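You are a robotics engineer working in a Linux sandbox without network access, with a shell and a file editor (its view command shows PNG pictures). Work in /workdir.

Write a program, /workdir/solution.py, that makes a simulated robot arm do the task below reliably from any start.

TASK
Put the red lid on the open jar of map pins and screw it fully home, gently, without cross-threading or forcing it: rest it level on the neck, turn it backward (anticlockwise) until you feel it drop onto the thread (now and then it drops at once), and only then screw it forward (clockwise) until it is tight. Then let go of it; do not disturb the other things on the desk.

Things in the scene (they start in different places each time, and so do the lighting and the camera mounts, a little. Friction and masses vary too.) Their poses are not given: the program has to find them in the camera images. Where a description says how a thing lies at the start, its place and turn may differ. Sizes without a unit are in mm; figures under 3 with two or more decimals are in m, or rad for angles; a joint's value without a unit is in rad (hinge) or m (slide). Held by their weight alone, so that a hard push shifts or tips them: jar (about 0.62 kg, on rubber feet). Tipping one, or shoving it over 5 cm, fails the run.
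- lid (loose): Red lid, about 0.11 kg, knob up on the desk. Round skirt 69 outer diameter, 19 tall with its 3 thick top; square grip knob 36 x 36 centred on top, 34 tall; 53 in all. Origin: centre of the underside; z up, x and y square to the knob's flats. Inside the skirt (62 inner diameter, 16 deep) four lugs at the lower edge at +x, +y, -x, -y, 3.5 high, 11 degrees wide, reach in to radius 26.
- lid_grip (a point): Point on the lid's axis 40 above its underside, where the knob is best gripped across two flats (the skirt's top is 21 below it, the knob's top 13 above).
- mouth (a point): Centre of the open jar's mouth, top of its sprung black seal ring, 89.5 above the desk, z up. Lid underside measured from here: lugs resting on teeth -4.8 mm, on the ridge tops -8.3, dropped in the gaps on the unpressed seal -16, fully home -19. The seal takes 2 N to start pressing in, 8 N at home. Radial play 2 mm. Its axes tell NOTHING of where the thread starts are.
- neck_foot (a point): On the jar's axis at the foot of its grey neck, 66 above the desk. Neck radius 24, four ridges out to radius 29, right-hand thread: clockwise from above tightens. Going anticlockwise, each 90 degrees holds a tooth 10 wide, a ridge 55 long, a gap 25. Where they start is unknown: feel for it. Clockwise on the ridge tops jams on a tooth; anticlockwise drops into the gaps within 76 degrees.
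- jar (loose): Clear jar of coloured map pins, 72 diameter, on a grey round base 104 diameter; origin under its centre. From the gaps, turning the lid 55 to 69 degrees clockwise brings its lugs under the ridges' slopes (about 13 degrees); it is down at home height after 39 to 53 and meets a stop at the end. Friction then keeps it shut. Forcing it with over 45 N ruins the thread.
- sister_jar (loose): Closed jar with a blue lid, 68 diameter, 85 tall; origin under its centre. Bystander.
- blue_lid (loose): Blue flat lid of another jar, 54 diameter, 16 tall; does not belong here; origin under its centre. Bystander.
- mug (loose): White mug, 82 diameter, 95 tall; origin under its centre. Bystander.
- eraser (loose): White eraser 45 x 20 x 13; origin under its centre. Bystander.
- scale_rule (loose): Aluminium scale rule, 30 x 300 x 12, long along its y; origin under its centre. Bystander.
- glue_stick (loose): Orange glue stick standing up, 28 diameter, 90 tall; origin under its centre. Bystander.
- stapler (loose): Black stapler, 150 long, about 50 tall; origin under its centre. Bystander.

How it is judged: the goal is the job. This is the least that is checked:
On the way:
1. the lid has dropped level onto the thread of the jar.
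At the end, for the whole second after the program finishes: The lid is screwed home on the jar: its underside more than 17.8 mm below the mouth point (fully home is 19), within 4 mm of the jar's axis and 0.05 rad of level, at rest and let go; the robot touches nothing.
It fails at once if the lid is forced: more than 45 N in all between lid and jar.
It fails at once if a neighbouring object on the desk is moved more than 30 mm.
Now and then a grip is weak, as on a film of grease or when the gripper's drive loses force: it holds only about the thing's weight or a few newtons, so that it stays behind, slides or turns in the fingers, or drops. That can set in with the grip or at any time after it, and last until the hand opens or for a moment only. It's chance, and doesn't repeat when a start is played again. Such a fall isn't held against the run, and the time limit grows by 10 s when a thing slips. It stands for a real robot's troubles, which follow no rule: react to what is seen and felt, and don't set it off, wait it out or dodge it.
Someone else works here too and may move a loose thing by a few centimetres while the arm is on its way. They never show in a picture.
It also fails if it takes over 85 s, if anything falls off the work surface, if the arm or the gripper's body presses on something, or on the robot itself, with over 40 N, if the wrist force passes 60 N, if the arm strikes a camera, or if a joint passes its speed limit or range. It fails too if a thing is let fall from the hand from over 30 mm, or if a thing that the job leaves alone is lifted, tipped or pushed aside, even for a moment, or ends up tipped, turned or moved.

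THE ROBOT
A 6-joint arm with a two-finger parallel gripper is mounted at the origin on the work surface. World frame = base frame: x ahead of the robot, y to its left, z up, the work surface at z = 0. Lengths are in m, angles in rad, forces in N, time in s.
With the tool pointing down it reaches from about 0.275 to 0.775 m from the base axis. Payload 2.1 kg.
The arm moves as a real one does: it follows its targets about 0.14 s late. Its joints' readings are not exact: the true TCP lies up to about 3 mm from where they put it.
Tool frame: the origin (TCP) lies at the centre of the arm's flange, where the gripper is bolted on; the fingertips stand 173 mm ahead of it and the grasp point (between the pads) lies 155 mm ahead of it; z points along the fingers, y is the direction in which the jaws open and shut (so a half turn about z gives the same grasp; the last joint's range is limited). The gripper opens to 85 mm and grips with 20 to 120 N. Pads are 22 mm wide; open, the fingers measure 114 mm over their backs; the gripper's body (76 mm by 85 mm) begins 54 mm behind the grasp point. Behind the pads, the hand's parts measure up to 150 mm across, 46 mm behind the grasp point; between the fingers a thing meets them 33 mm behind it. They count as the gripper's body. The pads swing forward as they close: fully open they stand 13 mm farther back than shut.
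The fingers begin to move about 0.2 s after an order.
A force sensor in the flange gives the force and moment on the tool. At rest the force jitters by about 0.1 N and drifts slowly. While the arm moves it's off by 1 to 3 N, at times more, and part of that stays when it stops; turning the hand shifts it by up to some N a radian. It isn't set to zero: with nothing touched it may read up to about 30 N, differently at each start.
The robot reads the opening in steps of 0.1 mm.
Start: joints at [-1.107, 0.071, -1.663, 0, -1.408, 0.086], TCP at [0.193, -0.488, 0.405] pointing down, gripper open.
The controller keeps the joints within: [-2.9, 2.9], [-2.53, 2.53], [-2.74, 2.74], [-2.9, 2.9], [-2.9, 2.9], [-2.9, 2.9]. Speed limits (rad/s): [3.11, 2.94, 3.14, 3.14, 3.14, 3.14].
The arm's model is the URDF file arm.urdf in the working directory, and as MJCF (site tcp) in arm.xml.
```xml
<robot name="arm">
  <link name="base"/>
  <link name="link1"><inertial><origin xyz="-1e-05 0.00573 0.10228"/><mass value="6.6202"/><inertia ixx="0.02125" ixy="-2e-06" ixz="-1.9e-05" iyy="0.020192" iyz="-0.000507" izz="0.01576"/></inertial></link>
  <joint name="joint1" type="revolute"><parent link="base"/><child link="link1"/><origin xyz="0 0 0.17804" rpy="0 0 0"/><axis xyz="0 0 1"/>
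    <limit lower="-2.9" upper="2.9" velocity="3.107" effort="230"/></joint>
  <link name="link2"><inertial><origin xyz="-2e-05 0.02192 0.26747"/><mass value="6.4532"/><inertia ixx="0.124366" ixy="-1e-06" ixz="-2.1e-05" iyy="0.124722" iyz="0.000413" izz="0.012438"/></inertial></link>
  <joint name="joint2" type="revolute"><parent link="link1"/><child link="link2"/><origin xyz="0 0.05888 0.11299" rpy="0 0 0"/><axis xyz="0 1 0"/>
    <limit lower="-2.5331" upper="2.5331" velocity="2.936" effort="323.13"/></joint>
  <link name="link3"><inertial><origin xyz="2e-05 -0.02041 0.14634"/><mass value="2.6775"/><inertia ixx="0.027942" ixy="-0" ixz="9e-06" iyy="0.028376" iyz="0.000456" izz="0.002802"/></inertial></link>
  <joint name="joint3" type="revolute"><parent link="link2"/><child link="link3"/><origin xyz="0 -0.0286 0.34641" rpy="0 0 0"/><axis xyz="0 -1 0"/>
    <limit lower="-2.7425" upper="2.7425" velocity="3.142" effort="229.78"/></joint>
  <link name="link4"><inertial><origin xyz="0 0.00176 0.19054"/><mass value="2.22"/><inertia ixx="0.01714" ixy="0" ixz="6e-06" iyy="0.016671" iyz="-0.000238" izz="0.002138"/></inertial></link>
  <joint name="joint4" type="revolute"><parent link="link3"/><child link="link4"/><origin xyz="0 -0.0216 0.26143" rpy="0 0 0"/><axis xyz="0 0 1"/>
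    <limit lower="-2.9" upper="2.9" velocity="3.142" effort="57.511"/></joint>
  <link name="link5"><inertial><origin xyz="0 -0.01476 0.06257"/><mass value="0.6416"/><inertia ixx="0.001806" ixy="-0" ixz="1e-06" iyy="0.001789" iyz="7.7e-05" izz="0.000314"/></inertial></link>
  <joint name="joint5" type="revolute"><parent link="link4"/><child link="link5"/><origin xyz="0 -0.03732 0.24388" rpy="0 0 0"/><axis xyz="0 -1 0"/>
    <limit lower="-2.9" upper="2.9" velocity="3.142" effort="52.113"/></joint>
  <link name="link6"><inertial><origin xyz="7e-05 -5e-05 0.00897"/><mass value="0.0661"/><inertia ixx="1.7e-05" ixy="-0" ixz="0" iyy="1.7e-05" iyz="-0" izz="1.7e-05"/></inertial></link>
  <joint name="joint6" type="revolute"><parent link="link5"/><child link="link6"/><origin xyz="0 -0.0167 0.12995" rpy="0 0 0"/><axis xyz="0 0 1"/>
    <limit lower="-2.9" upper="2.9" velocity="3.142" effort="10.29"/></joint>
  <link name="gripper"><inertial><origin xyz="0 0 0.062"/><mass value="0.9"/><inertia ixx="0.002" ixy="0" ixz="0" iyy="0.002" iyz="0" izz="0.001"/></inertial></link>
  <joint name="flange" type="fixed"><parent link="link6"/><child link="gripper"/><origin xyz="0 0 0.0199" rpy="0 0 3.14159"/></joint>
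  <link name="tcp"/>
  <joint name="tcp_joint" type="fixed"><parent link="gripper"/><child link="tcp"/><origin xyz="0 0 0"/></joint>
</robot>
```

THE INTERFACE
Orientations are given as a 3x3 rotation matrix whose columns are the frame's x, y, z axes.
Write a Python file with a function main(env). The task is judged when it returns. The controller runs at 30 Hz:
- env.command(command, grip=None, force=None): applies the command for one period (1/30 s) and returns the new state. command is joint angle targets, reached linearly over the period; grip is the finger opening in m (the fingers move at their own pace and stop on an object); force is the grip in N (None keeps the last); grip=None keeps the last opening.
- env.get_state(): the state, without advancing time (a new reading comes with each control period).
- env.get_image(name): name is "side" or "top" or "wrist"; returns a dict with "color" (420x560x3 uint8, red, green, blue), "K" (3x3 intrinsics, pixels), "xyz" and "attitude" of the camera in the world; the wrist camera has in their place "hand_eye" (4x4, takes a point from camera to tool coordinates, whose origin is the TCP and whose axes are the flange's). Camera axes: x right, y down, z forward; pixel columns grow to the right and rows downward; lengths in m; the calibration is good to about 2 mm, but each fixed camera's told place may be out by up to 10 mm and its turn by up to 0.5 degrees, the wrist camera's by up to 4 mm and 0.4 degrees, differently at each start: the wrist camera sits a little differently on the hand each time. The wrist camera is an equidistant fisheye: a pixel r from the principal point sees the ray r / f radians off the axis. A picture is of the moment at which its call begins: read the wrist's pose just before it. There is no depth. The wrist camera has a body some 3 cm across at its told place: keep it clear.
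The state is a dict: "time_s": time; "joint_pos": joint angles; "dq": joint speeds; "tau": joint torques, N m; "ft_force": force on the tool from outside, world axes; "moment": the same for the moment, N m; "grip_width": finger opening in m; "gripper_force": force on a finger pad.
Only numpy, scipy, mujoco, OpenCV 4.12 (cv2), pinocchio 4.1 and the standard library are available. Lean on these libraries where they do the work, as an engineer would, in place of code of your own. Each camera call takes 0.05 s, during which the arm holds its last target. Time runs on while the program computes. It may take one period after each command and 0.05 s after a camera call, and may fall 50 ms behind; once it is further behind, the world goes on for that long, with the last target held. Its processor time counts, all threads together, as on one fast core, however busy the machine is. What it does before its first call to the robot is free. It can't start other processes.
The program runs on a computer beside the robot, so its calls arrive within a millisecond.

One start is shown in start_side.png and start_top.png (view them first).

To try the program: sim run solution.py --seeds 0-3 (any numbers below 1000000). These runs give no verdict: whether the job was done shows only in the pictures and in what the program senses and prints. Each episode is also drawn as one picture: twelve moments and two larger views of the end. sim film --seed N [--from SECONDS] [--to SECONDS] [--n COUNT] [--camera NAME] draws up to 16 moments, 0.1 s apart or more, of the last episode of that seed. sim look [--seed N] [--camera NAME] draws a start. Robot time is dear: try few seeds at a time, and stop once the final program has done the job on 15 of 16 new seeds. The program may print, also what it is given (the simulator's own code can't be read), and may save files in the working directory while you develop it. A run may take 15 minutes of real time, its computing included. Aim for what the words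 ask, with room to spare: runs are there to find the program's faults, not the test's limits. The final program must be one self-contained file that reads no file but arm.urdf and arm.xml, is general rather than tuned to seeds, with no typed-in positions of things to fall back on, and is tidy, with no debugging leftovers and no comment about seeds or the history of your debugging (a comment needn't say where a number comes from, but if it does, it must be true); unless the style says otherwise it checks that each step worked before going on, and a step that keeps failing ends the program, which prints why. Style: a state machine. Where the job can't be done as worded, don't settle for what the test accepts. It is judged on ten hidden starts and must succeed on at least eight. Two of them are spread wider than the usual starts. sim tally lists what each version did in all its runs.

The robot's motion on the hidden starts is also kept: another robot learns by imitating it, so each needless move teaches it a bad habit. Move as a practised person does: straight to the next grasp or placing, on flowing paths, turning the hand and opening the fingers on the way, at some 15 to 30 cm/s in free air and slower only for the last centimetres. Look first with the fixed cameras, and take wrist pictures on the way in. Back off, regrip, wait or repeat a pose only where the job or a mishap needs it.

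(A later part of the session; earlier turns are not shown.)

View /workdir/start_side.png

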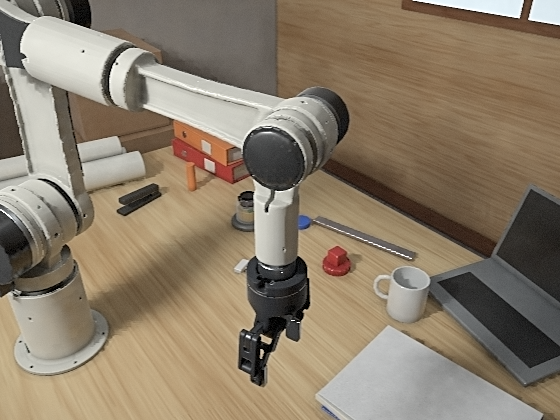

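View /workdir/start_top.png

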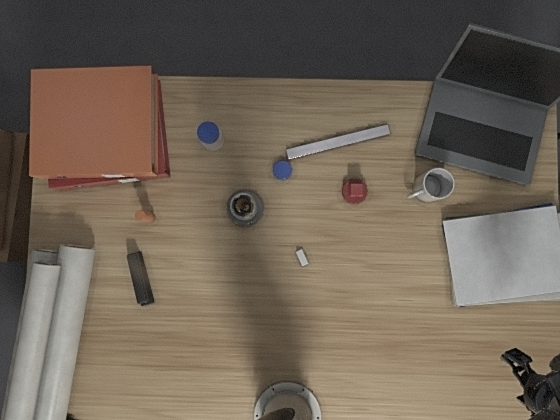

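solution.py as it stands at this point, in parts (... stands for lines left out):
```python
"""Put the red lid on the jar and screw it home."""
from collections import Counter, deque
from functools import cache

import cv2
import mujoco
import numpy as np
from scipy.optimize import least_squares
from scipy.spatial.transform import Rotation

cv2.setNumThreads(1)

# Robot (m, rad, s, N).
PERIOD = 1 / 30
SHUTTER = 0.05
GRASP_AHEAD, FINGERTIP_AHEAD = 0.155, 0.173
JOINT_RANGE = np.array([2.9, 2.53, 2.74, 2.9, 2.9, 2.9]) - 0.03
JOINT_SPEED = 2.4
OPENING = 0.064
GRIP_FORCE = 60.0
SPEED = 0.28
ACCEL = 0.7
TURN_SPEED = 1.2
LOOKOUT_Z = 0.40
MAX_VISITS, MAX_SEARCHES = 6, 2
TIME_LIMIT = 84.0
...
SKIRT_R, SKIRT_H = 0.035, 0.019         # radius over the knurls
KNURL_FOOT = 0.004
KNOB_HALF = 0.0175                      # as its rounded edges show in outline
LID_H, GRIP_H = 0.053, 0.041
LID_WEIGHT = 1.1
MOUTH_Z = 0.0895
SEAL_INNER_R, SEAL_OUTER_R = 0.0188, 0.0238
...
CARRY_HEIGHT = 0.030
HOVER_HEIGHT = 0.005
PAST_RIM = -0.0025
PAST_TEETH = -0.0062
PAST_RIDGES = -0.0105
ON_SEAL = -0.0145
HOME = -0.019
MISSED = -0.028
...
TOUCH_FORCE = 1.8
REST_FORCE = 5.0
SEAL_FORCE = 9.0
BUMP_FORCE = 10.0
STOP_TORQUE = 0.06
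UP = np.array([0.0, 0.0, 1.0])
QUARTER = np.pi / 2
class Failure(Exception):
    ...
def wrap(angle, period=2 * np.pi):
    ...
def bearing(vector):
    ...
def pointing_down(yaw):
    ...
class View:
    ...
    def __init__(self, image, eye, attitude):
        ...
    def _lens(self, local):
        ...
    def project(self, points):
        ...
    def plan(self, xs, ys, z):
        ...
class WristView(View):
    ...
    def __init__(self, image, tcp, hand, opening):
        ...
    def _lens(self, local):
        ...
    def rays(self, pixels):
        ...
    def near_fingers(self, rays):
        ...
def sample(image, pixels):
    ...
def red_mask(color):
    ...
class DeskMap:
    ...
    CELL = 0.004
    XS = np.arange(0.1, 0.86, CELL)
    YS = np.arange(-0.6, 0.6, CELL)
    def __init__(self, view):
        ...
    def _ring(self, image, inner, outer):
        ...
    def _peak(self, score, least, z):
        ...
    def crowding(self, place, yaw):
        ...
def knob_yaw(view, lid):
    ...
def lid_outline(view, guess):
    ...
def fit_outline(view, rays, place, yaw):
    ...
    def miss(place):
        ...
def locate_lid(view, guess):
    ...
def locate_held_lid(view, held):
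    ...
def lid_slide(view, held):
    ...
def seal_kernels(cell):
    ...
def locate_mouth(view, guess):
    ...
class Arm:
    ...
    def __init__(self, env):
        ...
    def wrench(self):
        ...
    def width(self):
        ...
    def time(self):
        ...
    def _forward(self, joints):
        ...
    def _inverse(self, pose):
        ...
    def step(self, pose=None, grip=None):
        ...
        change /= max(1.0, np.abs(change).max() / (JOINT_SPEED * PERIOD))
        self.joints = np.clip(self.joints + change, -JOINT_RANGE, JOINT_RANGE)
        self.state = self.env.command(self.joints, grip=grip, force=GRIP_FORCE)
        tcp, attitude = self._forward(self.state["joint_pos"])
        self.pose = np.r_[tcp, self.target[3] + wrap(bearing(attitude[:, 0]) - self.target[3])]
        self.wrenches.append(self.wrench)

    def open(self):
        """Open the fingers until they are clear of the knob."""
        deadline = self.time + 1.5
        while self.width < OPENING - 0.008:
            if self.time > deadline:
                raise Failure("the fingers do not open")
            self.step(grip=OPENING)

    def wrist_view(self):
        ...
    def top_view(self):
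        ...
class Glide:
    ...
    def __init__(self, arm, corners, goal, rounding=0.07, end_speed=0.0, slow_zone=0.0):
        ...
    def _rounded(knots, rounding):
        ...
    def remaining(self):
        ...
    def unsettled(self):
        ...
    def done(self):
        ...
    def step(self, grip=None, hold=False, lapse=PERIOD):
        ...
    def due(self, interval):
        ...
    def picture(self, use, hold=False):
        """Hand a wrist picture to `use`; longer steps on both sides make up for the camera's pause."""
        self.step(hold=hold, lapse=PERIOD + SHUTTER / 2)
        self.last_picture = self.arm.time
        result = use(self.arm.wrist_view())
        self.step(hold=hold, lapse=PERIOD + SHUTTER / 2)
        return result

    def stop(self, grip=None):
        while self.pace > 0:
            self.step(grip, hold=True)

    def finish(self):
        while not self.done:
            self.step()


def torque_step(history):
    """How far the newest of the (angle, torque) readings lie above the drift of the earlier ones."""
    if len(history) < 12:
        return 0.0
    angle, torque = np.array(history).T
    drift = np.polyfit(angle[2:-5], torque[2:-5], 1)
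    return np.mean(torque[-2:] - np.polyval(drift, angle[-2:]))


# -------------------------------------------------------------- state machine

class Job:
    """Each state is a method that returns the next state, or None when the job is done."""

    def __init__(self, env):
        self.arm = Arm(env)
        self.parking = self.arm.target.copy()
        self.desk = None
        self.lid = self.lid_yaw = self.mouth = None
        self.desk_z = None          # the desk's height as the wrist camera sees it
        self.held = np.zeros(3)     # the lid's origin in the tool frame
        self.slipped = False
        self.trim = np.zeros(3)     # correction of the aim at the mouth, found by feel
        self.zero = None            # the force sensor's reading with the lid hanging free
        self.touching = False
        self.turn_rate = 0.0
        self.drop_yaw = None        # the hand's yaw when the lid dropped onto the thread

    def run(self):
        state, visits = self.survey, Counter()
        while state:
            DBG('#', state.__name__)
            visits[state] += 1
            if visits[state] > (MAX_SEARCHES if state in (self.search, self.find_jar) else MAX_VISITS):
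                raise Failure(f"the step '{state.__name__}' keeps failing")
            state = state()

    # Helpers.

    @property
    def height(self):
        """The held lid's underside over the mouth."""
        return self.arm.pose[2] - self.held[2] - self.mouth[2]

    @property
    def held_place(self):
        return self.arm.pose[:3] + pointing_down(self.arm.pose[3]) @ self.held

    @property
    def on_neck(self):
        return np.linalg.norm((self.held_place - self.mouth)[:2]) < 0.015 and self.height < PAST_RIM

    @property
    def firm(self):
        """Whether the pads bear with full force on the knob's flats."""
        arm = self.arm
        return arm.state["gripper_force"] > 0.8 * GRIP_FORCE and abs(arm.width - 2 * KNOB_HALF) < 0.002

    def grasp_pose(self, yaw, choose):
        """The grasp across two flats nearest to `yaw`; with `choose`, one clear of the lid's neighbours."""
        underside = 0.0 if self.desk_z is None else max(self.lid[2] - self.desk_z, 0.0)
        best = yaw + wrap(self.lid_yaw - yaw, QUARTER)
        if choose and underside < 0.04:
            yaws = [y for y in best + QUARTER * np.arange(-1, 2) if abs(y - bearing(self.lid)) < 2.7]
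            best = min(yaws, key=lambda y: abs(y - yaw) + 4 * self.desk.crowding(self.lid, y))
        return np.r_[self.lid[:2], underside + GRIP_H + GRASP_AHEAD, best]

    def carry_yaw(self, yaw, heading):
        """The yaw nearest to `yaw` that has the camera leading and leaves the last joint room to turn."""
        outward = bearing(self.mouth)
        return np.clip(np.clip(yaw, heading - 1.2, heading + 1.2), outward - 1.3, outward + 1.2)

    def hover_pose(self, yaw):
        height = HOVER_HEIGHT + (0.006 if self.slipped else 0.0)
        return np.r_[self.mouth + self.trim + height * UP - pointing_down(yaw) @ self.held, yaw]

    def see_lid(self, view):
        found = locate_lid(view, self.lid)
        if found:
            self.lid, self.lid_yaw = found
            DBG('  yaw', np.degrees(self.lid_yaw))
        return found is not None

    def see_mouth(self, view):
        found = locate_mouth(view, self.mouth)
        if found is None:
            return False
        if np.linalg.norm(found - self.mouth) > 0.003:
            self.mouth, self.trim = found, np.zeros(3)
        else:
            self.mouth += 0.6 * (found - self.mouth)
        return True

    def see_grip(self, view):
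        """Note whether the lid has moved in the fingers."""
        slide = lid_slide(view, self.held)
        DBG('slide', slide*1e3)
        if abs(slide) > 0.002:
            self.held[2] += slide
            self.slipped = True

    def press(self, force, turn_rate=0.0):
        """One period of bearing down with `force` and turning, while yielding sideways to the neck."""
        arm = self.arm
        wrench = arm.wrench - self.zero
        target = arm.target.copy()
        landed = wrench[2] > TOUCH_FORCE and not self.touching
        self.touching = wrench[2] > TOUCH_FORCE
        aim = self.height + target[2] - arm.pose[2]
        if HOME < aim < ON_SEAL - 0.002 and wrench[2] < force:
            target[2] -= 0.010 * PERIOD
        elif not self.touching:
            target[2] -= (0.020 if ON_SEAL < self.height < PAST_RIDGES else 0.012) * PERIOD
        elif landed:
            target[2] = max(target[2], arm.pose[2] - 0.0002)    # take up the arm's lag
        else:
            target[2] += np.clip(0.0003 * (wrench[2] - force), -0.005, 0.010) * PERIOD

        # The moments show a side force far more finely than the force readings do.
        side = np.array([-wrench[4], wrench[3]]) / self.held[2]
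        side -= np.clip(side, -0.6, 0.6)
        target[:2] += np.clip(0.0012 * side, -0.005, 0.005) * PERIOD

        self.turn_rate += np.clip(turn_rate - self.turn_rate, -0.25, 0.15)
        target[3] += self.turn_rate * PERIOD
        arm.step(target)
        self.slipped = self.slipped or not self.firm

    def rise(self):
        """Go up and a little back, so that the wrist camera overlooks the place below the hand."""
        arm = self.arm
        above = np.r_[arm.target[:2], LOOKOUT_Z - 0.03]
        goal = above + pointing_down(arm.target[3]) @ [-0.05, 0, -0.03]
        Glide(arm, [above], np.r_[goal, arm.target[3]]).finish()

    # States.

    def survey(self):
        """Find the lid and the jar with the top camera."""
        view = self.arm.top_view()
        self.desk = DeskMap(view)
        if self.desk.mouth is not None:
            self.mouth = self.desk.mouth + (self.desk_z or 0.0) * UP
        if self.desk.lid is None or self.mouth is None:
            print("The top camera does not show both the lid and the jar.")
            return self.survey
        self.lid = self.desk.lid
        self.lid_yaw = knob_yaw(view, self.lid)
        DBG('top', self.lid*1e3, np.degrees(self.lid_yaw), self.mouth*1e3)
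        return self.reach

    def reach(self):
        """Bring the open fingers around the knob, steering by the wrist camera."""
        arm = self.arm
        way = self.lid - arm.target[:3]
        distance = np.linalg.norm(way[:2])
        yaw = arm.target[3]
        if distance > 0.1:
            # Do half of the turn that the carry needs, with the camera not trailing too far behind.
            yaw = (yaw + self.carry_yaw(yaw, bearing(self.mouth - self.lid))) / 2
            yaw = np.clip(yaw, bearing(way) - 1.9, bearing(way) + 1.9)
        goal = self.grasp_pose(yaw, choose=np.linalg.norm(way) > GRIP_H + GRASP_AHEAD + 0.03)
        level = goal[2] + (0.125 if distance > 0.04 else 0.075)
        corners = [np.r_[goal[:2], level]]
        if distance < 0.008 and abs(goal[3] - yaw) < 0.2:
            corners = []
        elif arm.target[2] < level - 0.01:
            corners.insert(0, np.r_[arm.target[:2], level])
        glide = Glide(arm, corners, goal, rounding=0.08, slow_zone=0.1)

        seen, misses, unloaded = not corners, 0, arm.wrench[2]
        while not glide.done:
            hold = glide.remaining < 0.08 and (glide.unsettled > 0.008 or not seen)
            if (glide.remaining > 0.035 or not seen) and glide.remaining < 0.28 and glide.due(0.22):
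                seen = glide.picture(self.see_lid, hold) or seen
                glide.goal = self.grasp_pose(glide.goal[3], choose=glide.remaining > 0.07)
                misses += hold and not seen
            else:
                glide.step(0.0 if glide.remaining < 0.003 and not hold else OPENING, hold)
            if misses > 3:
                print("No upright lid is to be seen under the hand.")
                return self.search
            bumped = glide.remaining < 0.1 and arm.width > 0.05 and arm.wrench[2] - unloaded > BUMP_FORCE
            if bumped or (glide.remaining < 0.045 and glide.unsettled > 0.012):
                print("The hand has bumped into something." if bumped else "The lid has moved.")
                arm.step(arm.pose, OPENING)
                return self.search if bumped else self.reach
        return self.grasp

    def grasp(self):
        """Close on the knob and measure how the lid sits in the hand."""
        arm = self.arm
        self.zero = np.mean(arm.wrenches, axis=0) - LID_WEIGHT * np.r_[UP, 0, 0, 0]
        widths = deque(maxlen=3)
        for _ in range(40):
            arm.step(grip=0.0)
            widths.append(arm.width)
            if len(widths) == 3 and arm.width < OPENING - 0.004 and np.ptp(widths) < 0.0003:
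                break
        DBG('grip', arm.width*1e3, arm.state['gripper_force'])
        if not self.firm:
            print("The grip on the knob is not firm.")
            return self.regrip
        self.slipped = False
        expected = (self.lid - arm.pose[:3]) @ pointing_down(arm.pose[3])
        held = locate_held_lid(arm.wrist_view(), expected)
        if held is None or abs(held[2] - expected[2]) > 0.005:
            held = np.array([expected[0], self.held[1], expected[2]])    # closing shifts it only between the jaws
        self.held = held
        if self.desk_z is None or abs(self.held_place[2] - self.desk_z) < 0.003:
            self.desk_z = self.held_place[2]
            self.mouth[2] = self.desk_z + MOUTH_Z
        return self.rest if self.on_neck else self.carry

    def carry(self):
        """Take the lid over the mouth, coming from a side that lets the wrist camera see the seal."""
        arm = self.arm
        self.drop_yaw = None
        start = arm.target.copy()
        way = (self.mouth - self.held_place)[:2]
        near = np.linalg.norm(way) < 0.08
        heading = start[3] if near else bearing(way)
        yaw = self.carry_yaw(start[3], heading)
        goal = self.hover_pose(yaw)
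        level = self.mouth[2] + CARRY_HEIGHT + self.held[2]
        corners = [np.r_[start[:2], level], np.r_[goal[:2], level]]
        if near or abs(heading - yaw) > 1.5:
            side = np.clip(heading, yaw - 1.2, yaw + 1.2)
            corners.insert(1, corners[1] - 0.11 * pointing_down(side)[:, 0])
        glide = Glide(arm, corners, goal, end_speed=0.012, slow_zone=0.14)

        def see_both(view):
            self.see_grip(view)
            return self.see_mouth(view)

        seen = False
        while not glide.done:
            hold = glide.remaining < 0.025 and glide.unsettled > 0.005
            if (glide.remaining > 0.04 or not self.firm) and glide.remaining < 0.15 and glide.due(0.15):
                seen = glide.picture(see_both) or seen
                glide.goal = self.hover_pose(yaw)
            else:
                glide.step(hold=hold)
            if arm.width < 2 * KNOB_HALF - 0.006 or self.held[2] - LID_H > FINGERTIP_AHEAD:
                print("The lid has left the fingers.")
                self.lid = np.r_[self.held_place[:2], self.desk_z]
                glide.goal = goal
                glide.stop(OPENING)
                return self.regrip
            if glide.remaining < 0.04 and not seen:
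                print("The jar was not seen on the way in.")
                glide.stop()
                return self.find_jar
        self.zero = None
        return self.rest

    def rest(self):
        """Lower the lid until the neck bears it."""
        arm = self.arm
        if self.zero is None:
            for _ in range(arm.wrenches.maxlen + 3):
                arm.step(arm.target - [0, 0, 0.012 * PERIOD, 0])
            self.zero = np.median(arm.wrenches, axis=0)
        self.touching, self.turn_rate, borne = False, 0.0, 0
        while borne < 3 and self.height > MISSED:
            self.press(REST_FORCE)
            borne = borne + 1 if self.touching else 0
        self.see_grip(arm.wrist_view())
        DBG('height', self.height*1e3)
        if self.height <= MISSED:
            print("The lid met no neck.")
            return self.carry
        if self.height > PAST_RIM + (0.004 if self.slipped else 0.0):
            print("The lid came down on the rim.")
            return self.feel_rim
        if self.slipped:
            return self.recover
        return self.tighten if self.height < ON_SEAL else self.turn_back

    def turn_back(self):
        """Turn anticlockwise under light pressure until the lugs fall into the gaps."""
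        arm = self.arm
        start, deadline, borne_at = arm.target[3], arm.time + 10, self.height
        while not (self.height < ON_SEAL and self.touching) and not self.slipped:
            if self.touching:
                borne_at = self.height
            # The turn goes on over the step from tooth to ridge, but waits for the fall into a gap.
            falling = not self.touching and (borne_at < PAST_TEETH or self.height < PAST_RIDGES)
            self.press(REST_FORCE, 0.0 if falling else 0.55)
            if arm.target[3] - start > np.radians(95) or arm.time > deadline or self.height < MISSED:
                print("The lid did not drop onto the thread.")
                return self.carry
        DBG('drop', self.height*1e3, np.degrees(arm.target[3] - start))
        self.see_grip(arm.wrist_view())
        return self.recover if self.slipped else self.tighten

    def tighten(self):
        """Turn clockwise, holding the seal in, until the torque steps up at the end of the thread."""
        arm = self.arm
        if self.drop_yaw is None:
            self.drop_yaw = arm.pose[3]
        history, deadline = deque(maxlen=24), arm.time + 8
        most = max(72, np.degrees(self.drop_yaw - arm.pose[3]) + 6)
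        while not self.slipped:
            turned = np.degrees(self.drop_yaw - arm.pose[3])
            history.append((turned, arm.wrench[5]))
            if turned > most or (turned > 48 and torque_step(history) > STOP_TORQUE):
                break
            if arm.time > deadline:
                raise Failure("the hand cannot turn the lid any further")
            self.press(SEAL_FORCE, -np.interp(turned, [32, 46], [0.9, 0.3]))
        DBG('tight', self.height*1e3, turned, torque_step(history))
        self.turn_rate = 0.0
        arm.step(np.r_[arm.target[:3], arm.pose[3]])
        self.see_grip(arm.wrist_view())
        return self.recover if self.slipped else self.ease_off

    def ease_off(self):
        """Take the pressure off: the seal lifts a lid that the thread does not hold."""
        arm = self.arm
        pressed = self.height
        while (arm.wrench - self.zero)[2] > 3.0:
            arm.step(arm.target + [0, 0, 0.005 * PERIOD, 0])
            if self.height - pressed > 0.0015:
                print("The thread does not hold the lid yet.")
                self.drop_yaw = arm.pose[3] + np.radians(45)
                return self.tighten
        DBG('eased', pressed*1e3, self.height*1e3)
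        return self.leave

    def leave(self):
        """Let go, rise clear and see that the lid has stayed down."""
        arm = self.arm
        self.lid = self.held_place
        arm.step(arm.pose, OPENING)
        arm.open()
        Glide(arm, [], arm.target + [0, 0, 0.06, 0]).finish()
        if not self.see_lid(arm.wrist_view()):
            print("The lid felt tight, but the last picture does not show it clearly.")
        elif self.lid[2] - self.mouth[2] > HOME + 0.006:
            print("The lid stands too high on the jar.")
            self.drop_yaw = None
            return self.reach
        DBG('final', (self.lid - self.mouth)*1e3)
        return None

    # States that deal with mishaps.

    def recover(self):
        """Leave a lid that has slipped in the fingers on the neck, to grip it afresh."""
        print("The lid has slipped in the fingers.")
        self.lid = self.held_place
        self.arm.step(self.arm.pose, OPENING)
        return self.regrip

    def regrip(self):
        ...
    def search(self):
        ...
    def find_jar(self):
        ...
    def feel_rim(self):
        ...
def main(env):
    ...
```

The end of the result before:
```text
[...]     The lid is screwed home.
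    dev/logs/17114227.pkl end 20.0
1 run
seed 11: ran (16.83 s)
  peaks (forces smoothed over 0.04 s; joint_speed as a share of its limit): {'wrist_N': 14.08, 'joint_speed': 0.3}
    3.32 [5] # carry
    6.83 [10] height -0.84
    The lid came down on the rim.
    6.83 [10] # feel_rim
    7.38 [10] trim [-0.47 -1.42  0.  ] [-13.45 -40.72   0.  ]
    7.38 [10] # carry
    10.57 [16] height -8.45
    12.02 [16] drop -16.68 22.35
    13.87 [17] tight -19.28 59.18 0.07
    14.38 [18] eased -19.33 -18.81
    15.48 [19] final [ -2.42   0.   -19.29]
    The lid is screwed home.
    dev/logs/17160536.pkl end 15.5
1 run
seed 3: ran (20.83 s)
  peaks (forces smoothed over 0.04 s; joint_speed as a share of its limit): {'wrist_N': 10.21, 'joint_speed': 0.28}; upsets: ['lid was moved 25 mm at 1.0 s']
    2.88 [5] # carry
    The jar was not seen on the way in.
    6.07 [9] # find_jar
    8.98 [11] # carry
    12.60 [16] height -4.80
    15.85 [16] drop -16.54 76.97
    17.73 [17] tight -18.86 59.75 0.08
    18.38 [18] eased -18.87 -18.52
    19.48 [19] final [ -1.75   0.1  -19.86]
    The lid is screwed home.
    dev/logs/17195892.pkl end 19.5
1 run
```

```bash
cd /workdir; python3 - <<'E'
exec(open('dev/ed.py').read())
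import re
rep('''                glide.goal = goal
                glide.stop(OPENING)
''','''                if glide.remaining < 0.06:
                    arm.halt()
                else:
                    glide.stop(OPENING)
''')
rep('''    def stop(self, grip=None):
''','''    def stop(self, grip=None):
        """Ease to a halt on the path."""
        self.goal = self.poses[-1] + self.shift
''')
rep('''    def open(self):''','''    def halt(self):
        """Stop where the arm is now, and begin to open the fingers."""
        self.step(self.pose, OPENING)

    def open(self):''')
s=s.replace('self.arm.step(self.arm.pose, OPENING)','self.arm.halt()').replace('arm.step(arm.pose, OPENING)','arm.halt()').replace('.halt()','.halt_and_release()').replace('def halt(','def halt_and_release(')
rep("        DBG('drop', self.height*1e3, np.degrees(arm.target[3] - start))\n","")
rep('''            self.drop_yaw = arm.pose[3]
''','''            self.drop_yaw = arm.pose[3]
            print(f"The lid has dropped onto the thread, {-1000 * self.height:.1f} mm below the mouth.")
''')
cut('            if turned > most or','            if arm.time > deadline:\n                raise Failure("the hand','''            stopped = turned > 48 and torque_step(history) > STOP_TORQUE
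            if stopped or turned > most:
                print(f"Turned {turned:.0f} degrees clockwise; the stop was {'' if stopped else 'not '}felt.")
                break
''')
rep("        DBG('eased', pressed*1e3, self.height*1e3)\n",'''        print(f"The thread holds the lid {-1000 * self.height:.1f} mm below the mouth.")
''')
cut('        if not self.see_lid(arm.wrist_view()):\n            print("The lid felt','    # States that deal','''        if not self.see_lid(arm.wrist_view()):
            raise Failure("the lid felt tight, but the last picture does not confirm it")
        height = self.lid[2] - self.mouth[2]
        print(f"Let go, the lid is seen {-1000 * height:.1f} mm below the mouth.")
        if height > HOME + 0.006:
            self.drop_yaw = None
            return self.reach
        return None

''')
s=re.sub(r'^ *DBG\(.*\n','',s,flags=re.M)
rep('"""Put the red lid on the jar and screw it home."""','''"""Put the red lid on the jar and screw it home.

The job is a state machine (class Job). Its usual course is

    survey -> reach -> grasp -> carry -> rest -> turn_back -> tighten -> ease_off -> leave

and recover, regrip, search, find_jar and feel_rim deal with mishaps.

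The top camera gives rough places. The wrist camera refines them on the way in; it measures both
the lid in the hand and the jar's mouth, so that most of its mounting error cancels. The thread is
found by feel, with heights counted from the desk on which the lid was picked up.
"""''')
save()
E
cat solution.py; awk 'length>115' solution.py
```

```text
"""Put the red lid on the jar and screw it home.

The job is a state machine (class Job). Its usual course is

    survey -> reach -> grasp -> carry -> rest -> turn_back -> tighten -> ease_off -> leave

and recover, regrip, search, find_jar and feel_rim deal with mishaps.

The top camera gives rough places. The wrist camera refines them on the way in; it measures both
the lid in the hand and the jar's mouth, so that most of its mounting error cancels. The thread is
found by feel, with heights counted from the desk on which the lid was picked up.
"""
from collections import Counter, deque
from functools import cache

import cv2
import mujoco
import numpy as np
from scipy.optimize import least_squares
from scipy.spatial.transform import Rotation

cv2.setNumThreads(1)

# Robot (m, rad, s, N).
PERIOD = 1 / 30
SHUTTER = 0.05
GRASP_AHEAD, FINGERTIP_AHEAD = 0.155, 0.173
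JOINT_RANGE = np.array([2.9, 2.53, 2.74, 2.9, 2.9, 2.9]) - 0.03
JOINT_SPEED = 2.4
OPENING = 0.064
GRIP_FORCE = 60.0
SPEED = 0.28
ACCEL = 0.7
TURN_SPEED = 1.2
LOOKOUT_Z = 0.40
MAX_VISITS, MAX_SEARCHES = 6, 2
TIME_LIMIT = 84.0

# Lid and jar.
SKIRT_R, SKIRT_H = 0.035, 0.019         # radius over the knurls
KNURL_FOOT = 0.004
KNOB_HALF = 0.0175                      # as its rounded edges show in outline
LID_H, GRIP_H = 0.053, 0.041
LID_WEIGHT = 1.1
MOUTH_Z = 0.0895
SEAL_INNER_R, SEAL_OUTER_R = 0.0188, 0.0238

# Heights of the lid's underside over the mouth.
CARRY_HEIGHT = 0.030
HOVER_HEIGHT = 0.005
PAST_RIM = -0.0025
PAST_TEETH = -0.0062
PAST_RIDGES = -0.0105
ON_SEAL = -0.0145
HOME = -0.019
MISSED = -0.028

# Contact.
TOUCH_FORCE = 1.8
REST_FORCE = 5.0
SEAL_FORCE = 9.0
BUMP_FORCE = 10.0
STOP_TORQUE = 0.06

UP = np.array([0.0, 0.0, 1.0])
QUARTER = np.pi / 2


class Failure(Exception):
    """The job cannot go on."""


def wrap(angle, period=2 * np.pi):
    return (angle + period / 2) % period - period / 2


def bearing(vector):
    return np.arctan2(vector[1], vector[0])


def pointing_down(yaw):
    c, s = np.cos(yaw), np.sin(yaw)
    return np.array([[c, s, 0.0], [s, -c, 0.0], [0.0, 0.0, -1.0]])


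# --------------------------------------------------------------------- vision

class View:
    """A picture from a pinhole camera, together with the camera's pose."""

    def __init__(self, image, eye, attitude):
        self.color = image["color"]
        self.focal, self.centre = image["K"][0, 0], image["K"][:2, 2]
        self.eye, self.attitude = eye, attitude

    def _lens(self, local):
        return 1 / local[..., 2]

    def project(self, points):
        local = (points - self.eye) @ self.attitude
        return local[..., :2] * self._lens(local)[..., None] * self.focal + self.centre

    def plan(self, xs, ys, z):
        """The picture laid out on the level plane at height z, indexed [x, y]."""
        grid = np.stack(np.broadcast_arrays(xs[:, None], ys[None, :], z), axis=-1)
        pixels = self.project(grid).astype(np.float32)
        return cv2.remap(self.color, pixels, None, cv2.INTER_LINEAR).astype(np.float32)


class WristView(View):
    """A picture from the fisheye on the hand."""

    def __init__(self, image, tcp, hand, opening):
        mount = image["hand_eye"]
        super().__init__(image, tcp + hand @ mount[:3, 3], hand @ mount[:3, :3])
        self.tcp, self.hand, self.opening = tcp, hand, opening

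    def _lens(self, local):
        r = np.maximum(np.hypot(local[..., 0], local[..., 1]), 1e-9)
        return np.arctan2(r, local[..., 2]) / r

    def rays(self, pixels):
        off = (pixels - self.centre) / self.focal
        angle = np.linalg.norm(off, axis=1, keepdims=True)
        return np.hstack([off * np.sinc(angle / np.pi), np.cos(angle)]) @ self.attitude.T

    def near_fingers(self, rays):
        """Which rays pass through a generous envelope of the fingers."""
        eye, rays = (self.eye - self.tcp) @ self.hand, rays @ self.hand
        back = np.linspace(0, 0.08, 12)[:, None]
        reach = (FINGERTIP_AHEAD - back - eye[2]) / rays[:, 2]
        x = np.abs(eye[0] + reach * rays[:, 0])
        y = np.abs(eye[1] + reach * rays[:, 1]) - self.opening / 2
        return ((x < np.where(back < 0.035, 0.016, 0.024)) & (y > -0.004) & (y < 0.024 + 0.6 * back)).any(0)


def sample(image, pixels):
    return cv2.remap(image, pixels.astype(np.float32), None, cv2.INTER_LINEAR)


def red_mask(color):
    """Pixels that are clearly redder than the desk."""
    r, g, b = cv2.split(color)
    redness = (r - g - np.abs(g - b)) / (r + 60)
    return redness > max(np.median(redness[::4, ::4]), 0.0) + 0.09


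class DeskMap:
    """Rough places of the lid, the jar and everything else, from the top camera."""

    CELL = 0.004
    XS = np.arange(0.1, 0.86, CELL)
    YS = np.arange(-0.6, 0.6, CELL)

    def __init__(self, view):
        plan = cv2.GaussianBlur(view.plan(self.XS, self.YS, SKIRT_H), (3, 3), 0)
        r, g, b = cv2.split(plan)
        light = (r + g + b) / 3
        warmth = (r - b) / (light + 10)
        warmth /= np.median(warmth)
        red = red_mask(plan)
        grey = np.clip(1.5 - 1.5 * np.abs(warmth), 0, 1)
        dark = np.clip(1 - light / np.median(light), 0, 1)
        self.lid = self._peak(self._ring(red, 0, 0.030) - 2 * self._ring(red, 0.046, 0.060), 0.55, 0.0)
        base = grey * np.minimum(4 * dark + 0.4, 1)
        self.mouth = self._peak(self._ring(base, 0.036, 0.050) - self._ring(base, 0.056, 0.068)
                                + self._ring(dark, 0, 0.030) - self._ring(dark, 0.056, 0.068)
                                - 2 * self._ring(red | (b > 1.4 * r), 0, 0.045), 0.75, MOUTH_Z)
        i, j = np.nonzero((np.abs(warmth - 1) > 0.6) & ~red)
        self.clutter = np.c_[self.XS[i], self.YS[j]]

    def _ring(self, image, inner, outer):
        """The mean of `image` over a ring about each cell."""
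        span = np.arange(-int(outer / self.CELL), int(outer / self.CELL) + 1) * self.CELL
        r = np.hypot(span[:, None], span)
        kernel = ((r >= inner) & (r <= outer)).astype(np.float32)
        return cv2.filter2D(image.astype(np.float32), -1, kernel / kernel.sum())

    def _peak(self, score, least, z):
        """The best place within the arm's reach, if it scores over `least`."""
        reach = np.hypot(self.XS[:, None], self.YS)
        score = np.where((reach > 0.24) & (reach < 0.81) & (np.abs(self.YS) < 0.54), score, 0)
        i, j = np.unravel_index(score.argmax(), score.shape)
        return np.array([self.XS[i], self.YS[j], z]) if score[i, j] > least else None

    def crowding(self, place, yaw):
        """How much of the room that the hand's linkages need at `place` is taken."""
        across, along = np.abs((self.clutter - place[:2]) @ pointing_down(yaw)[:2, :2]).T
        return np.sum((across < 0.03) & (along > 0.045) & (along < 0.095)) / 40


def knob_yaw(view, lid):
    """The knob's turn, modulo a quarter, from the directions of the edges of its top."""
    span = np.linspace(-0.03, 0.03, 121)
    plan = view.plan(lid[0] + span, lid[1] + span, lid[2] + LID_H)
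    gx, gy = np.gradient(cv2.GaussianBlur(np.log(plan.sum(2) + 30), (0, 0), 1.5))
    strength = np.hypot(gx, gy)
    normal = (gx + 1j * gy) / (strength + 1e-9)
    place = (span[:, None] + 1j * span) * np.conj(normal)
    on_edge = (np.abs(np.abs(place.real) - KNOB_HALF) < 0.003) & (np.abs(place.imag) < 0.014)
    votes = np.minimum(strength[on_edge], 0.03) * normal[on_edge] ** 4
    angle = np.angle(votes.sum())
    for _ in range(3):
        angle = np.angle(votes[np.cos(np.angle(votes) - angle) > 0.7].sum())
    return angle / 4


def lid_outline(view, guess):
    """Rays along the free edge of the lid-sized red patch nearest to `guess`, or None."""
    color = cv2.GaussianBlur(view.color, (3, 3), 0).astype(np.float32)
    red = cv2.morphologyEx(red_mask(color).astype(np.uint8), cv2.MORPH_OPEN, np.ones((3, 3)))
    middle = guess + SKIRT_H * UP
    area = np.pi * (view.focal * SKIRT_R / np.linalg.norm(middle - view.eye)) ** 2
    contours, _ = cv2.findContours(red, cv2.RETR_EXTERNAL, cv2.CHAIN_APPROX_NONE)
    patches = [c[:, 0].astype(float) for c in contours if 0.3 * area < cv2.contourArea(c) < 4 * area]
    if not patches:
        return None
    edge = min(patches, key=lambda c: np.linalg.norm(c.mean(0) - view.project(middle)))
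    tangent = np.roll(edge, -4, axis=0) - np.roll(edge, 4, axis=0)
    outward = np.c_[-tangent[:, 1], tangent[:, 0]] / (np.linalg.norm(tangent, axis=1, keepdims=True) + 1e-9)
    edge, outward = edge[::2], outward[::2]

    # Each point moves to where the colour changes fastest across the edge.
    steps = np.arange(-2.5, 3.1, 0.5)
    change = (np.diff(sample(color, edge[:, None] + outward[:, None] * steps[:, None]), axis=1) ** 2).sum(2)
    weight = change ** 2 + 1e-9
    edge = edge + outward * (weight @ (steps[1:] - 0.25) / weight.sum(1))[:, None]
    rays = view.rays(edge[((edge > 4) & (edge < np.array(red.shape[::-1]) - 5)).all(1)])
    rays = rays[~view.near_fingers(rays)]
    return rays if len(rays) > 40 else None


def fit_outline(view, rays, place, yaw):
    """Fit a level lid to outline rays, starting from `place`.

    Returns its place, the share of the rays that agree, and the share of its girth that they cover.
    """
    attitude = Rotation.from_euler("z", yaw).as_matrix()
    rays = rays @ attitude
    slope = rays[:, :2] / rays[:, 2:]
    knob_levels = np.linspace(SKIRT_H, LID_H, 8)[:, None, None]

    def miss(place):
        eye = (view.eye - place) @ attitude
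        foot = eye[:2] - slope * eye[2]
        nearest = np.clip(-(foot * slope).sum(1) / ((slope * slope).sum(1) + 1e-12), KNURL_FOOT, SKIRT_H)
        skirt = np.linalg.norm(foot + slope * nearest[:, None], axis=1) - SKIRT_R
        knob = np.abs(foot + slope * knob_levels).max(2).min(0) - KNOB_HALF
        return np.minimum(skirt, knob)

    fit = least_squares(miss, place, loss="cauchy", f_scale=0.0005, x_scale="jac",
                        max_nfev=15, ftol=1e-4, gtol=None)
    agree = np.abs(fit.fun) < 0.0012
    rays_around = np.pi * view.focal * SKIRT_R / np.linalg.norm(fit.x - view.eye)
    return fit.x, agree.mean(), agree.sum() / rays_around


def locate_lid(view, guess):
    """Place and yaw of the loose, upright lid in a wrist picture, or None."""
    rays = lid_outline(view, guess)
    if rays is None:
        return None
    ray = rays.mean(0)
    range_by_height = (guess[2] + SKIRT_H - view.eye[2]) / ray[2]
    range_by_size = SKIRT_R / np.median(np.linalg.norm(rays - ray, axis=1))
    for distance in (range_by_height, range_by_size):
        place = view.eye + ray * distance - SKIRT_H * UP
        for _ in range(2):
            yaw = knob_yaw(view, place)
            place, share, length = fit_outline(view, rays, place, yaw)
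        if share > 0.7 and length > 0.55 and -0.02 < place[2] < MOUTH_Z + 0.02:
            return place, yaw
    return None


def locate_held_lid(view, held):
    """The gripped lid's origin in the tool frame, sought near `held`, or None."""
    guess = view.tcp + view.hand @ held
    rays = lid_outline(view, guess)
    if rays is None:
        return None
    place, share, length = fit_outline(view, rays, guess, bearing(view.hand[:, 0]))
    return (place - view.tcp) @ view.hand if share > 0.6 and length > 0.3 else None


def lid_slide(view, held):
    """How far the lid has slid out of the fingers from `held`, judged by the knob's crisp far edge."""
    place = view.tcp + view.hand @ held
    rays = lid_outline(view, place)
    if rays is None:
        return 0.0
    eye, rays = (view.eye - place) @ view.hand, rays @ view.hand
    rays = rays[rays[:, 0] < -0.3]
    edge = eye + rays * ((-KNOB_HALF - eye[0]) / rays[:, :1])
    edge = edge[np.abs(edge[:, 1]) < 0.012]
    return np.median(edge[:, 2]) + LID_H if len(edge) > 10 else 0.0


@cache
def seal_kernels(cell):
    """Filters for the seal ring: two round edges, mostly darker towards the even band between them."""
    half = int(0.027 / cell)
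    x, y = np.mgrid[-half:half + 1, -half:half + 1] * cell
    r, angle = np.hypot(x, y), np.arctan2(y, x)
    rings = [np.exp(-((r - radius) / 0.0008) ** 2) for radius in np.linspace(SEAL_INNER_R, SEAL_OUTER_R, 3)]
    inner, band, outer = (ring / ring.sum() for ring in rings)
    darker, edges = outer - 0.7 * inner, outer + inner
    return np.float32([darker * np.cos(angle), darker * np.sin(angle),
                       edges * np.cos(2 * angle), edges * np.sin(2 * angle), -2 * band])


def locate_mouth(view, guess):
    """Centre of the seal ring near `guess` in a wrist picture, or None."""
    centre = guess
    for reach, cell in ((0.065, 0.001), (0.003, 0.0005)):
        kernels = seal_kernels(cell)
        margin = kernels.shape[1] // 2
        span = np.arange(-round(reach / cell) - margin, round(reach / cell) + margin + 1) * cell
        plan = view.plan(centre[0] + span, centre[1] + span, centre[2])
        shade = cv2.GaussianBlur(np.log(cv2.cvtColor(plan, cv2.COLOR_RGB2GRAY) + 15), (0, 0), 0.9)
        gradient = np.array(np.gradient(shade, cell * 1000))
        gx, gy = gradient / np.sqrt((gradient ** 2).sum(0) + 0.05 ** 2)
        features = gx, gy, gx * gx - gy * gy, 2 * gx * gy, gx * gx + gy * gy
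        score = sum(cv2.filter2D(feature, -1, kernel) for feature, kernel in zip(features, kernels))
        score, span = score[margin:-margin, margin:-margin], span[margin:-margin]
        peak = np.maximum(score - score.max() + 0.2, 0)
        centre = centre + np.array([peak.sum(1) @ span, peak.sum(0) @ span, 0]) / peak.sum()
    return centre if score.max() > 0.5 else None


# --------------------------------------------------------------------- motion

class Arm:
    """The robot with its tool pointing down; a pose is x, y, z of the TCP and the hand's yaw."""

    def __init__(self, env):
        self.env = env
        self.model = mujoco.MjModel.from_xml_path("arm.xml")
        self.data = mujoco.MjData(self.model)
        self.state = env.get_state()
        self.joints = np.array(self.state["joint_pos"])
        tcp, attitude = self._forward(self.joints)
        self.target = np.r_[tcp, bearing(attitude[:, 0])]
        self.pose = self.target.copy()
        self.wrenches = deque([self.wrench], maxlen=6)

    @property
    def wrench(self):
        return np.r_[self.state["ft_force"], self.state["moment"]]

    @property
    def width(self):
        return self.state["grip_width"]

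    @property
    def time(self):
        return self.state["time_s"]

    def _forward(self, joints):
        self.data.qpos[:] = joints
        mujoco.mj_kinematics(self.model, self.data)
        tcp = self.data.site("tcp")
        return tcp.xpos.copy(), tcp.xmat.reshape(3, 3).copy()

    def _inverse(self, pose):
        joints, jacobian = self.joints.copy(), np.zeros((6, 6))
        for _ in range(10):
            tcp, attitude = self._forward(joints)
            twist = Rotation.from_matrix(pointing_down(pose[3]) @ attitude.T).as_rotvec()
            error = np.r_[pose[:3] - tcp, twist]
< truncated lines 371-575 >
...carry_yaw(self, yaw, heading):
        """The yaw nearest to `yaw` that has the camera leading and leaves the last joint room to turn."""
        outward = bearing(self.mouth)
        return np.clip(np.clip(yaw, heading - 1.2, heading + 1.2), outward - 1.3, outward + 1.2)

    def hover_pose(self, yaw):
        height = HOVER_HEIGHT + (0.006 if self.slipped else 0.0)
        return np.r_[self.mouth + self.trim + height * UP - pointing_down(yaw) @ self.held, yaw]

    def see_lid(self, view):
        found = locate_lid(view, self.lid)
        if found:
            self.lid, self.lid_yaw = found
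        return found is not None

    def see_mouth(self, view):
        found = locate_mouth(view, self.mouth)
        if found is None:
            return False
        if np.linalg.norm(found - self.mouth) > 0.003:
            self.mouth, self.trim = found, np.zeros(3)
        else:
            self.mouth += 0.6 * (found - self.mouth)
        return True

    def see_grip(self, view):
        """Note whether the lid has moved in the fingers."""
        slide = lid_slide(view, self.held)
        if abs(slide) > 0.002:
            self.held[2] += slide
            self.slipped = True

    def press(self, force, turn_rate=0.0):
        """One period of bearing down with `force` and turning, while yielding sideways to the neck."""
        arm = self.arm
        wrench = arm.wrench - self.zero
        target = arm.target.copy()
        landed = wrench[2] > TOUCH_FORCE and not self.touching
        self.touching = wrench[2] > TOUCH_FORCE
        aim = self.height + target[2] - arm.pose[2]
        if HOME < aim < ON_SEAL - 0.002 and wrench[2] < force:
            target[2] -= 0.010 * PERIOD
        elif not self.touching:
            target[2] -= (0.020 if ON_SEAL < self.height < PAST_RIDGES else 0.012) * PERIOD
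        elif landed:
            target[2] = max(target[2], arm.pose[2] - 0.0002)    # take up the arm's lag
        else:
            target[2] += np.clip(0.0003 * (wrench[2] - force), -0.005, 0.010) * PERIOD

        # The moments show a side force far more finely than the force readings do.
        side = np.array([-wrench[4], wrench[3]]) / self.held[2]
        side -= np.clip(side, -0.6, 0.6)
        target[:2] += np.clip(0.0012 * side, -0.005, 0.005) * PERIOD

        self.turn_rate += np.clip(turn_rate - self.turn_rate, -0.25, 0.15)
        target[3] += self.turn_rate * PERIOD
        arm.step(target)
        self.slipped = self.slipped or not self.firm

    def rise(self):
        """Go up and a little back, so that the wrist camera overlooks the place below the hand."""
        arm = self.arm
        above = np.r_[arm.target[:2], LOOKOUT_Z - 0.03]
        goal = above + pointing_down(arm.target[3]) @ [-0.05, 0, -0.03]
        Glide(arm, [above], np.r_[goal, arm.target[3]]).finish()

    # States.

    def survey(self):
        """Find the lid and the jar with the top camera."""
        view = self.arm.top_view()
        self.desk = DeskMap(view)
        if self.desk.mouth is not None:
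            self.mouth = self.desk.mouth + (self.desk_z or 0.0) * UP
        if self.desk.lid is None or self.mouth is None:
            print("The top camera does not show both the lid and the jar.")
            return self.survey
        self.lid = self.desk.lid
        self.lid_yaw = knob_yaw(view, self.lid)
        return self.reach

    def reach(self):
        """Bring the open fingers around the knob, steering by the wrist camera."""
        arm = self.arm
        way = self.lid - arm.target[:3]
        distance = np.linalg.norm(way[:2])
        yaw = arm.target[3]
        if distance > 0.1:
            # Do half of the turn that the carry needs, with the camera not trailing too far behind.
            yaw = (yaw + self.carry_yaw(yaw, bearing(self.mouth - self.lid))) / 2
            yaw = np.clip(yaw, bearing(way) - 1.9, bearing(way) + 1.9)
        goal = self.grasp_pose(yaw, choose=np.linalg.norm(way) > GRIP_H + GRASP_AHEAD + 0.03)
        level = goal[2] + (0.125 if distance > 0.04 else 0.075)
        corners = [np.r_[goal[:2], level]]
        if distance < 0.008 and abs(goal[3] - yaw) < 0.2:
            corners = []
        elif arm.target[2] < level - 0.01:
            corners.insert(0, np.r_[arm.target[:2], level])
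        glide = Glide(arm, corners, goal, rounding=0.08, slow_zone=0.1)

        seen, misses, unloaded = not corners, 0, arm.wrench[2]
        while not glide.done:
            hold = glide.remaining < 0.08 and (glide.unsettled > 0.008 or not seen)
            if (glide.remaining > 0.035 or not seen) and glide.remaining < 0.28 and glide.due(0.22):
                seen = glide.picture(self.see_lid, hold) or seen
                glide.goal = self.grasp_pose(glide.goal[3], choose=glide.remaining > 0.07)
                misses += hold and not seen
            else:
                glide.step(0.0 if glide.remaining < 0.003 and not hold else OPENING, hold)
            if misses > 3:
                print("No upright lid is to be seen under the hand.")
                return self.search
            bumped = glide.remaining < 0.1 and arm.width > 0.05 and arm.wrench[2] - unloaded > BUMP_FORCE
            if bumped or (glide.remaining < 0.045 and glide.unsettled > 0.012):
                print("The hand has bumped into something." if bumped else "The lid has moved.")
                arm.halt_and_release()
                return self.search if bumped else self.reach
        return self.grasp

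    def grasp(self):
        """Close on the knob and measure how the lid sits in the hand."""
        arm = self.arm
        self.zero = np.mean(arm.wrenches, axis=0) - LID_WEIGHT * np.r_[UP, 0, 0, 0]
        widths = deque(maxlen=3)
        for _ in range(40):
            arm.step(grip=0.0)
            widths.append(arm.width)
            if len(widths) == 3 and arm.width < OPENING - 0.004 and np.ptp(widths) < 0.0003:
                break
        if not self.firm:
            print("The grip on the knob is not firm.")
            return self.regrip
        self.slipped = False
        expected = (self.lid - arm.pose[:3]) @ pointing_down(arm.pose[3])
        held = locate_held_lid(arm.wrist_view(), expected)
        if held is None or abs(held[2] - expected[2]) > 0.005:
            held = np.array([expected[0], self.held[1], expected[2]])    # closing shifts it only between the jaws
        self.held = held
        if self.desk_z is None or abs(self.held_place[2] - self.desk_z) < 0.003:
            self.desk_z = self.held_place[2]
            self.mouth[2] = self.desk_z + MOUTH_Z
        return self.rest if self.on_neck else self.carry

    def carry(self):
        """Take the lid over the mouth, coming from a side that lets the wrist camera see the seal."""
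        arm = self.arm
        self.drop_yaw = None
        start = arm.target.copy()
        way = (self.mouth - self.held_place)[:2]
        near = np.linalg.norm(way) < 0.08
        heading = start[3] if near else bearing(way)
        yaw = self.carry_yaw(start[3], heading)
        goal = self.hover_pose(yaw)
        level = self.mouth[2] + CARRY_HEIGHT + self.held[2]
        corners = [np.r_[start[:2], level], np.r_[goal[:2], level]]
        if near or abs(heading - yaw) > 1.5:
            side = np.clip(heading, yaw - 1.2, yaw + 1.2)
            corners.insert(1, corners[1] - 0.11 * pointing_down(side)[:, 0])
        glide = Glide(arm, corners, goal, end_speed=0.012, slow_zone=0.14)

        def see_both(view):
            self.see_grip(view)
            return self.see_mouth(view)

        seen = False
        while not glide.done:
            hold = glide.remaining < 0.025 and glide.unsettled > 0.005
            if (glide.remaining > 0.04 or not self.firm) and glide.remaining < 0.15 and glide.due(0.15):
                seen = glide.picture(see_both) or seen
                glide.goal = self.hover_pose(yaw)
            else:
                glide.step(hold=hold)
            if arm.width < 2 * KNOB_HALF - 0.006 or self.held[2] - LID_H > FINGERTIP_AHEAD:
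                print("The lid has left the fingers.")
                self.lid = np.r_[self.held_place[:2], self.desk_z]
                if glide.remaining < 0.06:
                    arm.halt_and_release()
                else:
                    glide.stop(OPENING)
                return self.regrip
            if glide.remaining < 0.04 and not seen:
                print("The jar was not seen on the way in.")
                glide.stop()
                return self.find_jar
        self.zero = None
        return self.rest

    def rest(self):
        """Lower the lid until the neck bears it."""
        arm = self.arm
        if self.zero is None:
            for _ in range(arm.wrenches.maxlen + 3):
                arm.step(arm.target - [0, 0, 0.012 * PERIOD, 0])
            self.zero = np.median(arm.wrenches, axis=0)
        self.touching, self.turn_rate, borne = False, 0.0, 0
        while borne < 3 and self.height > MISSED:
            self.press(REST_FORCE)
            borne = borne + 1 if self.touching else 0
        self.see_grip(arm.wrist_view())
        if self.height <= MISSED:
            print("The lid met no neck.")
            return self.carry
        if self.height > PAST_RIM + (0.004 if self.slipped else 0.0):
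            print("The lid came down on the rim.")
            return self.feel_rim
        if self.slipped:
            return self.recover
        return self.tighten if self.height < ON_SEAL else self.turn_back

    def turn_back(self):
        """Turn anticlockwise under light pressure until the lugs fall into the gaps."""
        arm = self.arm
        start, deadline, borne_at = arm.target[3], arm.time + 10, self.height
        while not (self.height < ON_SEAL and self.touching) and not self.slipped:
            if self.touching:
                borne_at = self.height
            # The turn goes on over the step from tooth to ridge, but waits for the fall into a gap.
            falling = not self.touching and (borne_at < PAST_TEETH or self.height < PAST_RIDGES)
            self.press(REST_FORCE, 0.0 if falling else 0.55)
            if arm.target[3] - start > np.radians(95) or arm.time > deadline or self.height < MISSED:
                print("The lid did not drop onto the thread.")
                return self.carry
        self.see_grip(arm.wrist_view())
        return self.recover if self.slipped else self.tighten

    def tighten(self):
        """Turn clockwise, holding the seal in, until the torque steps up at the end of the thread."""
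        arm = self.arm
        if self.drop_yaw is None:
            self.drop_yaw = arm.pose[3]
            print(f"The lid has dropped onto the thread, {-1000 * self.height:.1f} mm below the mouth.")
        history, deadline = deque(maxlen=24), arm.time + 8
        most = max(72, np.degrees(self.drop_yaw - arm.pose[3]) + 6)
        while not self.slipped:
            turned = np.degrees(self.drop_yaw - arm.pose[3])
            history.append((turned, arm.wrench[5]))
            stopped = turned > 48 and torque_step(history) > STOP_TORQUE
            if stopped or turned > most:
                print(f"Turned {turned:.0f} degrees clockwise; the stop was {'' if stopped else 'not '}felt.")
                break
            if arm.time > deadline:
                raise Failure("the hand cannot turn the lid any further")
            self.press(SEAL_FORCE, -np.interp(turned, [32, 46], [0.9, 0.3]))
        self.turn_rate = 0.0
        arm.step(np.r_[arm.target[:3], arm.pose[3]])
        self.see_grip(arm.wrist_view())
        return self.recover if self.slipped else self.ease_off

    def ease_off(self):
        """Take the pressure off: the seal lifts a lid that the thread does not hold."""
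        arm = self.arm
        pressed = self.height
        while (arm.wrench - self.zero)[2] > 3.0:
            arm.step(arm.target + [0, 0, 0.005 * PERIOD, 0])
            if self.height - pressed > 0.0015:
                print("The thread does not hold the lid yet.")
                self.drop_yaw = arm.pose[3] + np.radians(45)
                return self.tighten
        print(f"The thread holds the lid {-1000 * self.height:.1f} mm below the mouth.")
        return self.leave

    def leave(self):
        """Let go, rise clear and see that the lid has stayed down."""
        arm = self.arm
        self.lid = self.held_place
        arm.halt_and_release()
        arm.open()
        Glide(arm, [], arm.target + [0, 0, 0.06, 0]).finish()
        if not self.see_lid(arm.wrist_view()):
            raise Failure("the lid felt tight, but the last picture does not confirm it")
        height = self.lid[2] - self.mouth[2]
        print(f"Let go, the lid is seen {-1000 * height:.1f} mm below the mouth.")
        if height > HOME + 0.006:
            self.drop_yaw = None
            return self.reach
        return None

    # States that deal with mishaps.

    def recover(self):
        """Leave a lid that has slipped in the fingers on the neck, to grip it afresh."""
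        print("The lid has slipped in the fingers.")
        self.lid = self.held_place
        self.arm.halt_and_release()
        return self.regrip

    def regrip(self):
        """Open the hand and look for the lid right below it."""
        self.arm.step(grip=OPENING)
        self.arm.open()
        return self.reach if self.see_lid(self.arm.wrist_view()) else self.search

    def search(self):
        """Look for the lid from higher up; failing that, clear the top camera's view."""
        arm = self.arm
        self.rise()
        if self.see_lid(arm.wrist_view()):
            return self.reach
        Glide(arm, [], self.parking).finish()
        return self.survey

    def find_jar(self):
        """Look for the jar from higher up; failing that, with the top camera."""
        arm = self.arm
        self.rise()
        if not self.see_mouth(arm.wrist_view()):
            side = bearing(self.mouth) - np.copysign(0.6, self.mouth[1])
            Glide(arm, [], np.r_[0.45 * np.cos(side), 0.45 * np.sin(side), LOOKOUT_Z, side]).finish()
            self.desk = DeskMap(arm.top_view())
            if self.desk.mouth is None:
                raise Failure("the jar cannot be found")
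            self.mouth = self.desk.mouth + self.desk_z * UP
        return self.carry

    def feel_rim(self):
        """Feel which side of the lid is borne, trim the aim that way and come in again."""
        wrenches = []
        for _ in range(15):
            self.press(REST_FORCE)
            wrenches.append(self.arm.wrench - self.zero)
        force, moment = np.split(np.mean(wrenches, axis=0), 2)
        lever = np.cross(UP, moment + np.cross(self.held[2] * UP, force))
        self.trim += 0.0015 * lever / np.linalg.norm(lever)
        return self.carry


def main(env):
    try:
        Job(env).run()
        print("The lid is screwed home.")
    except Failure as failure:
        print(f"Stopped: {failure}.")
```

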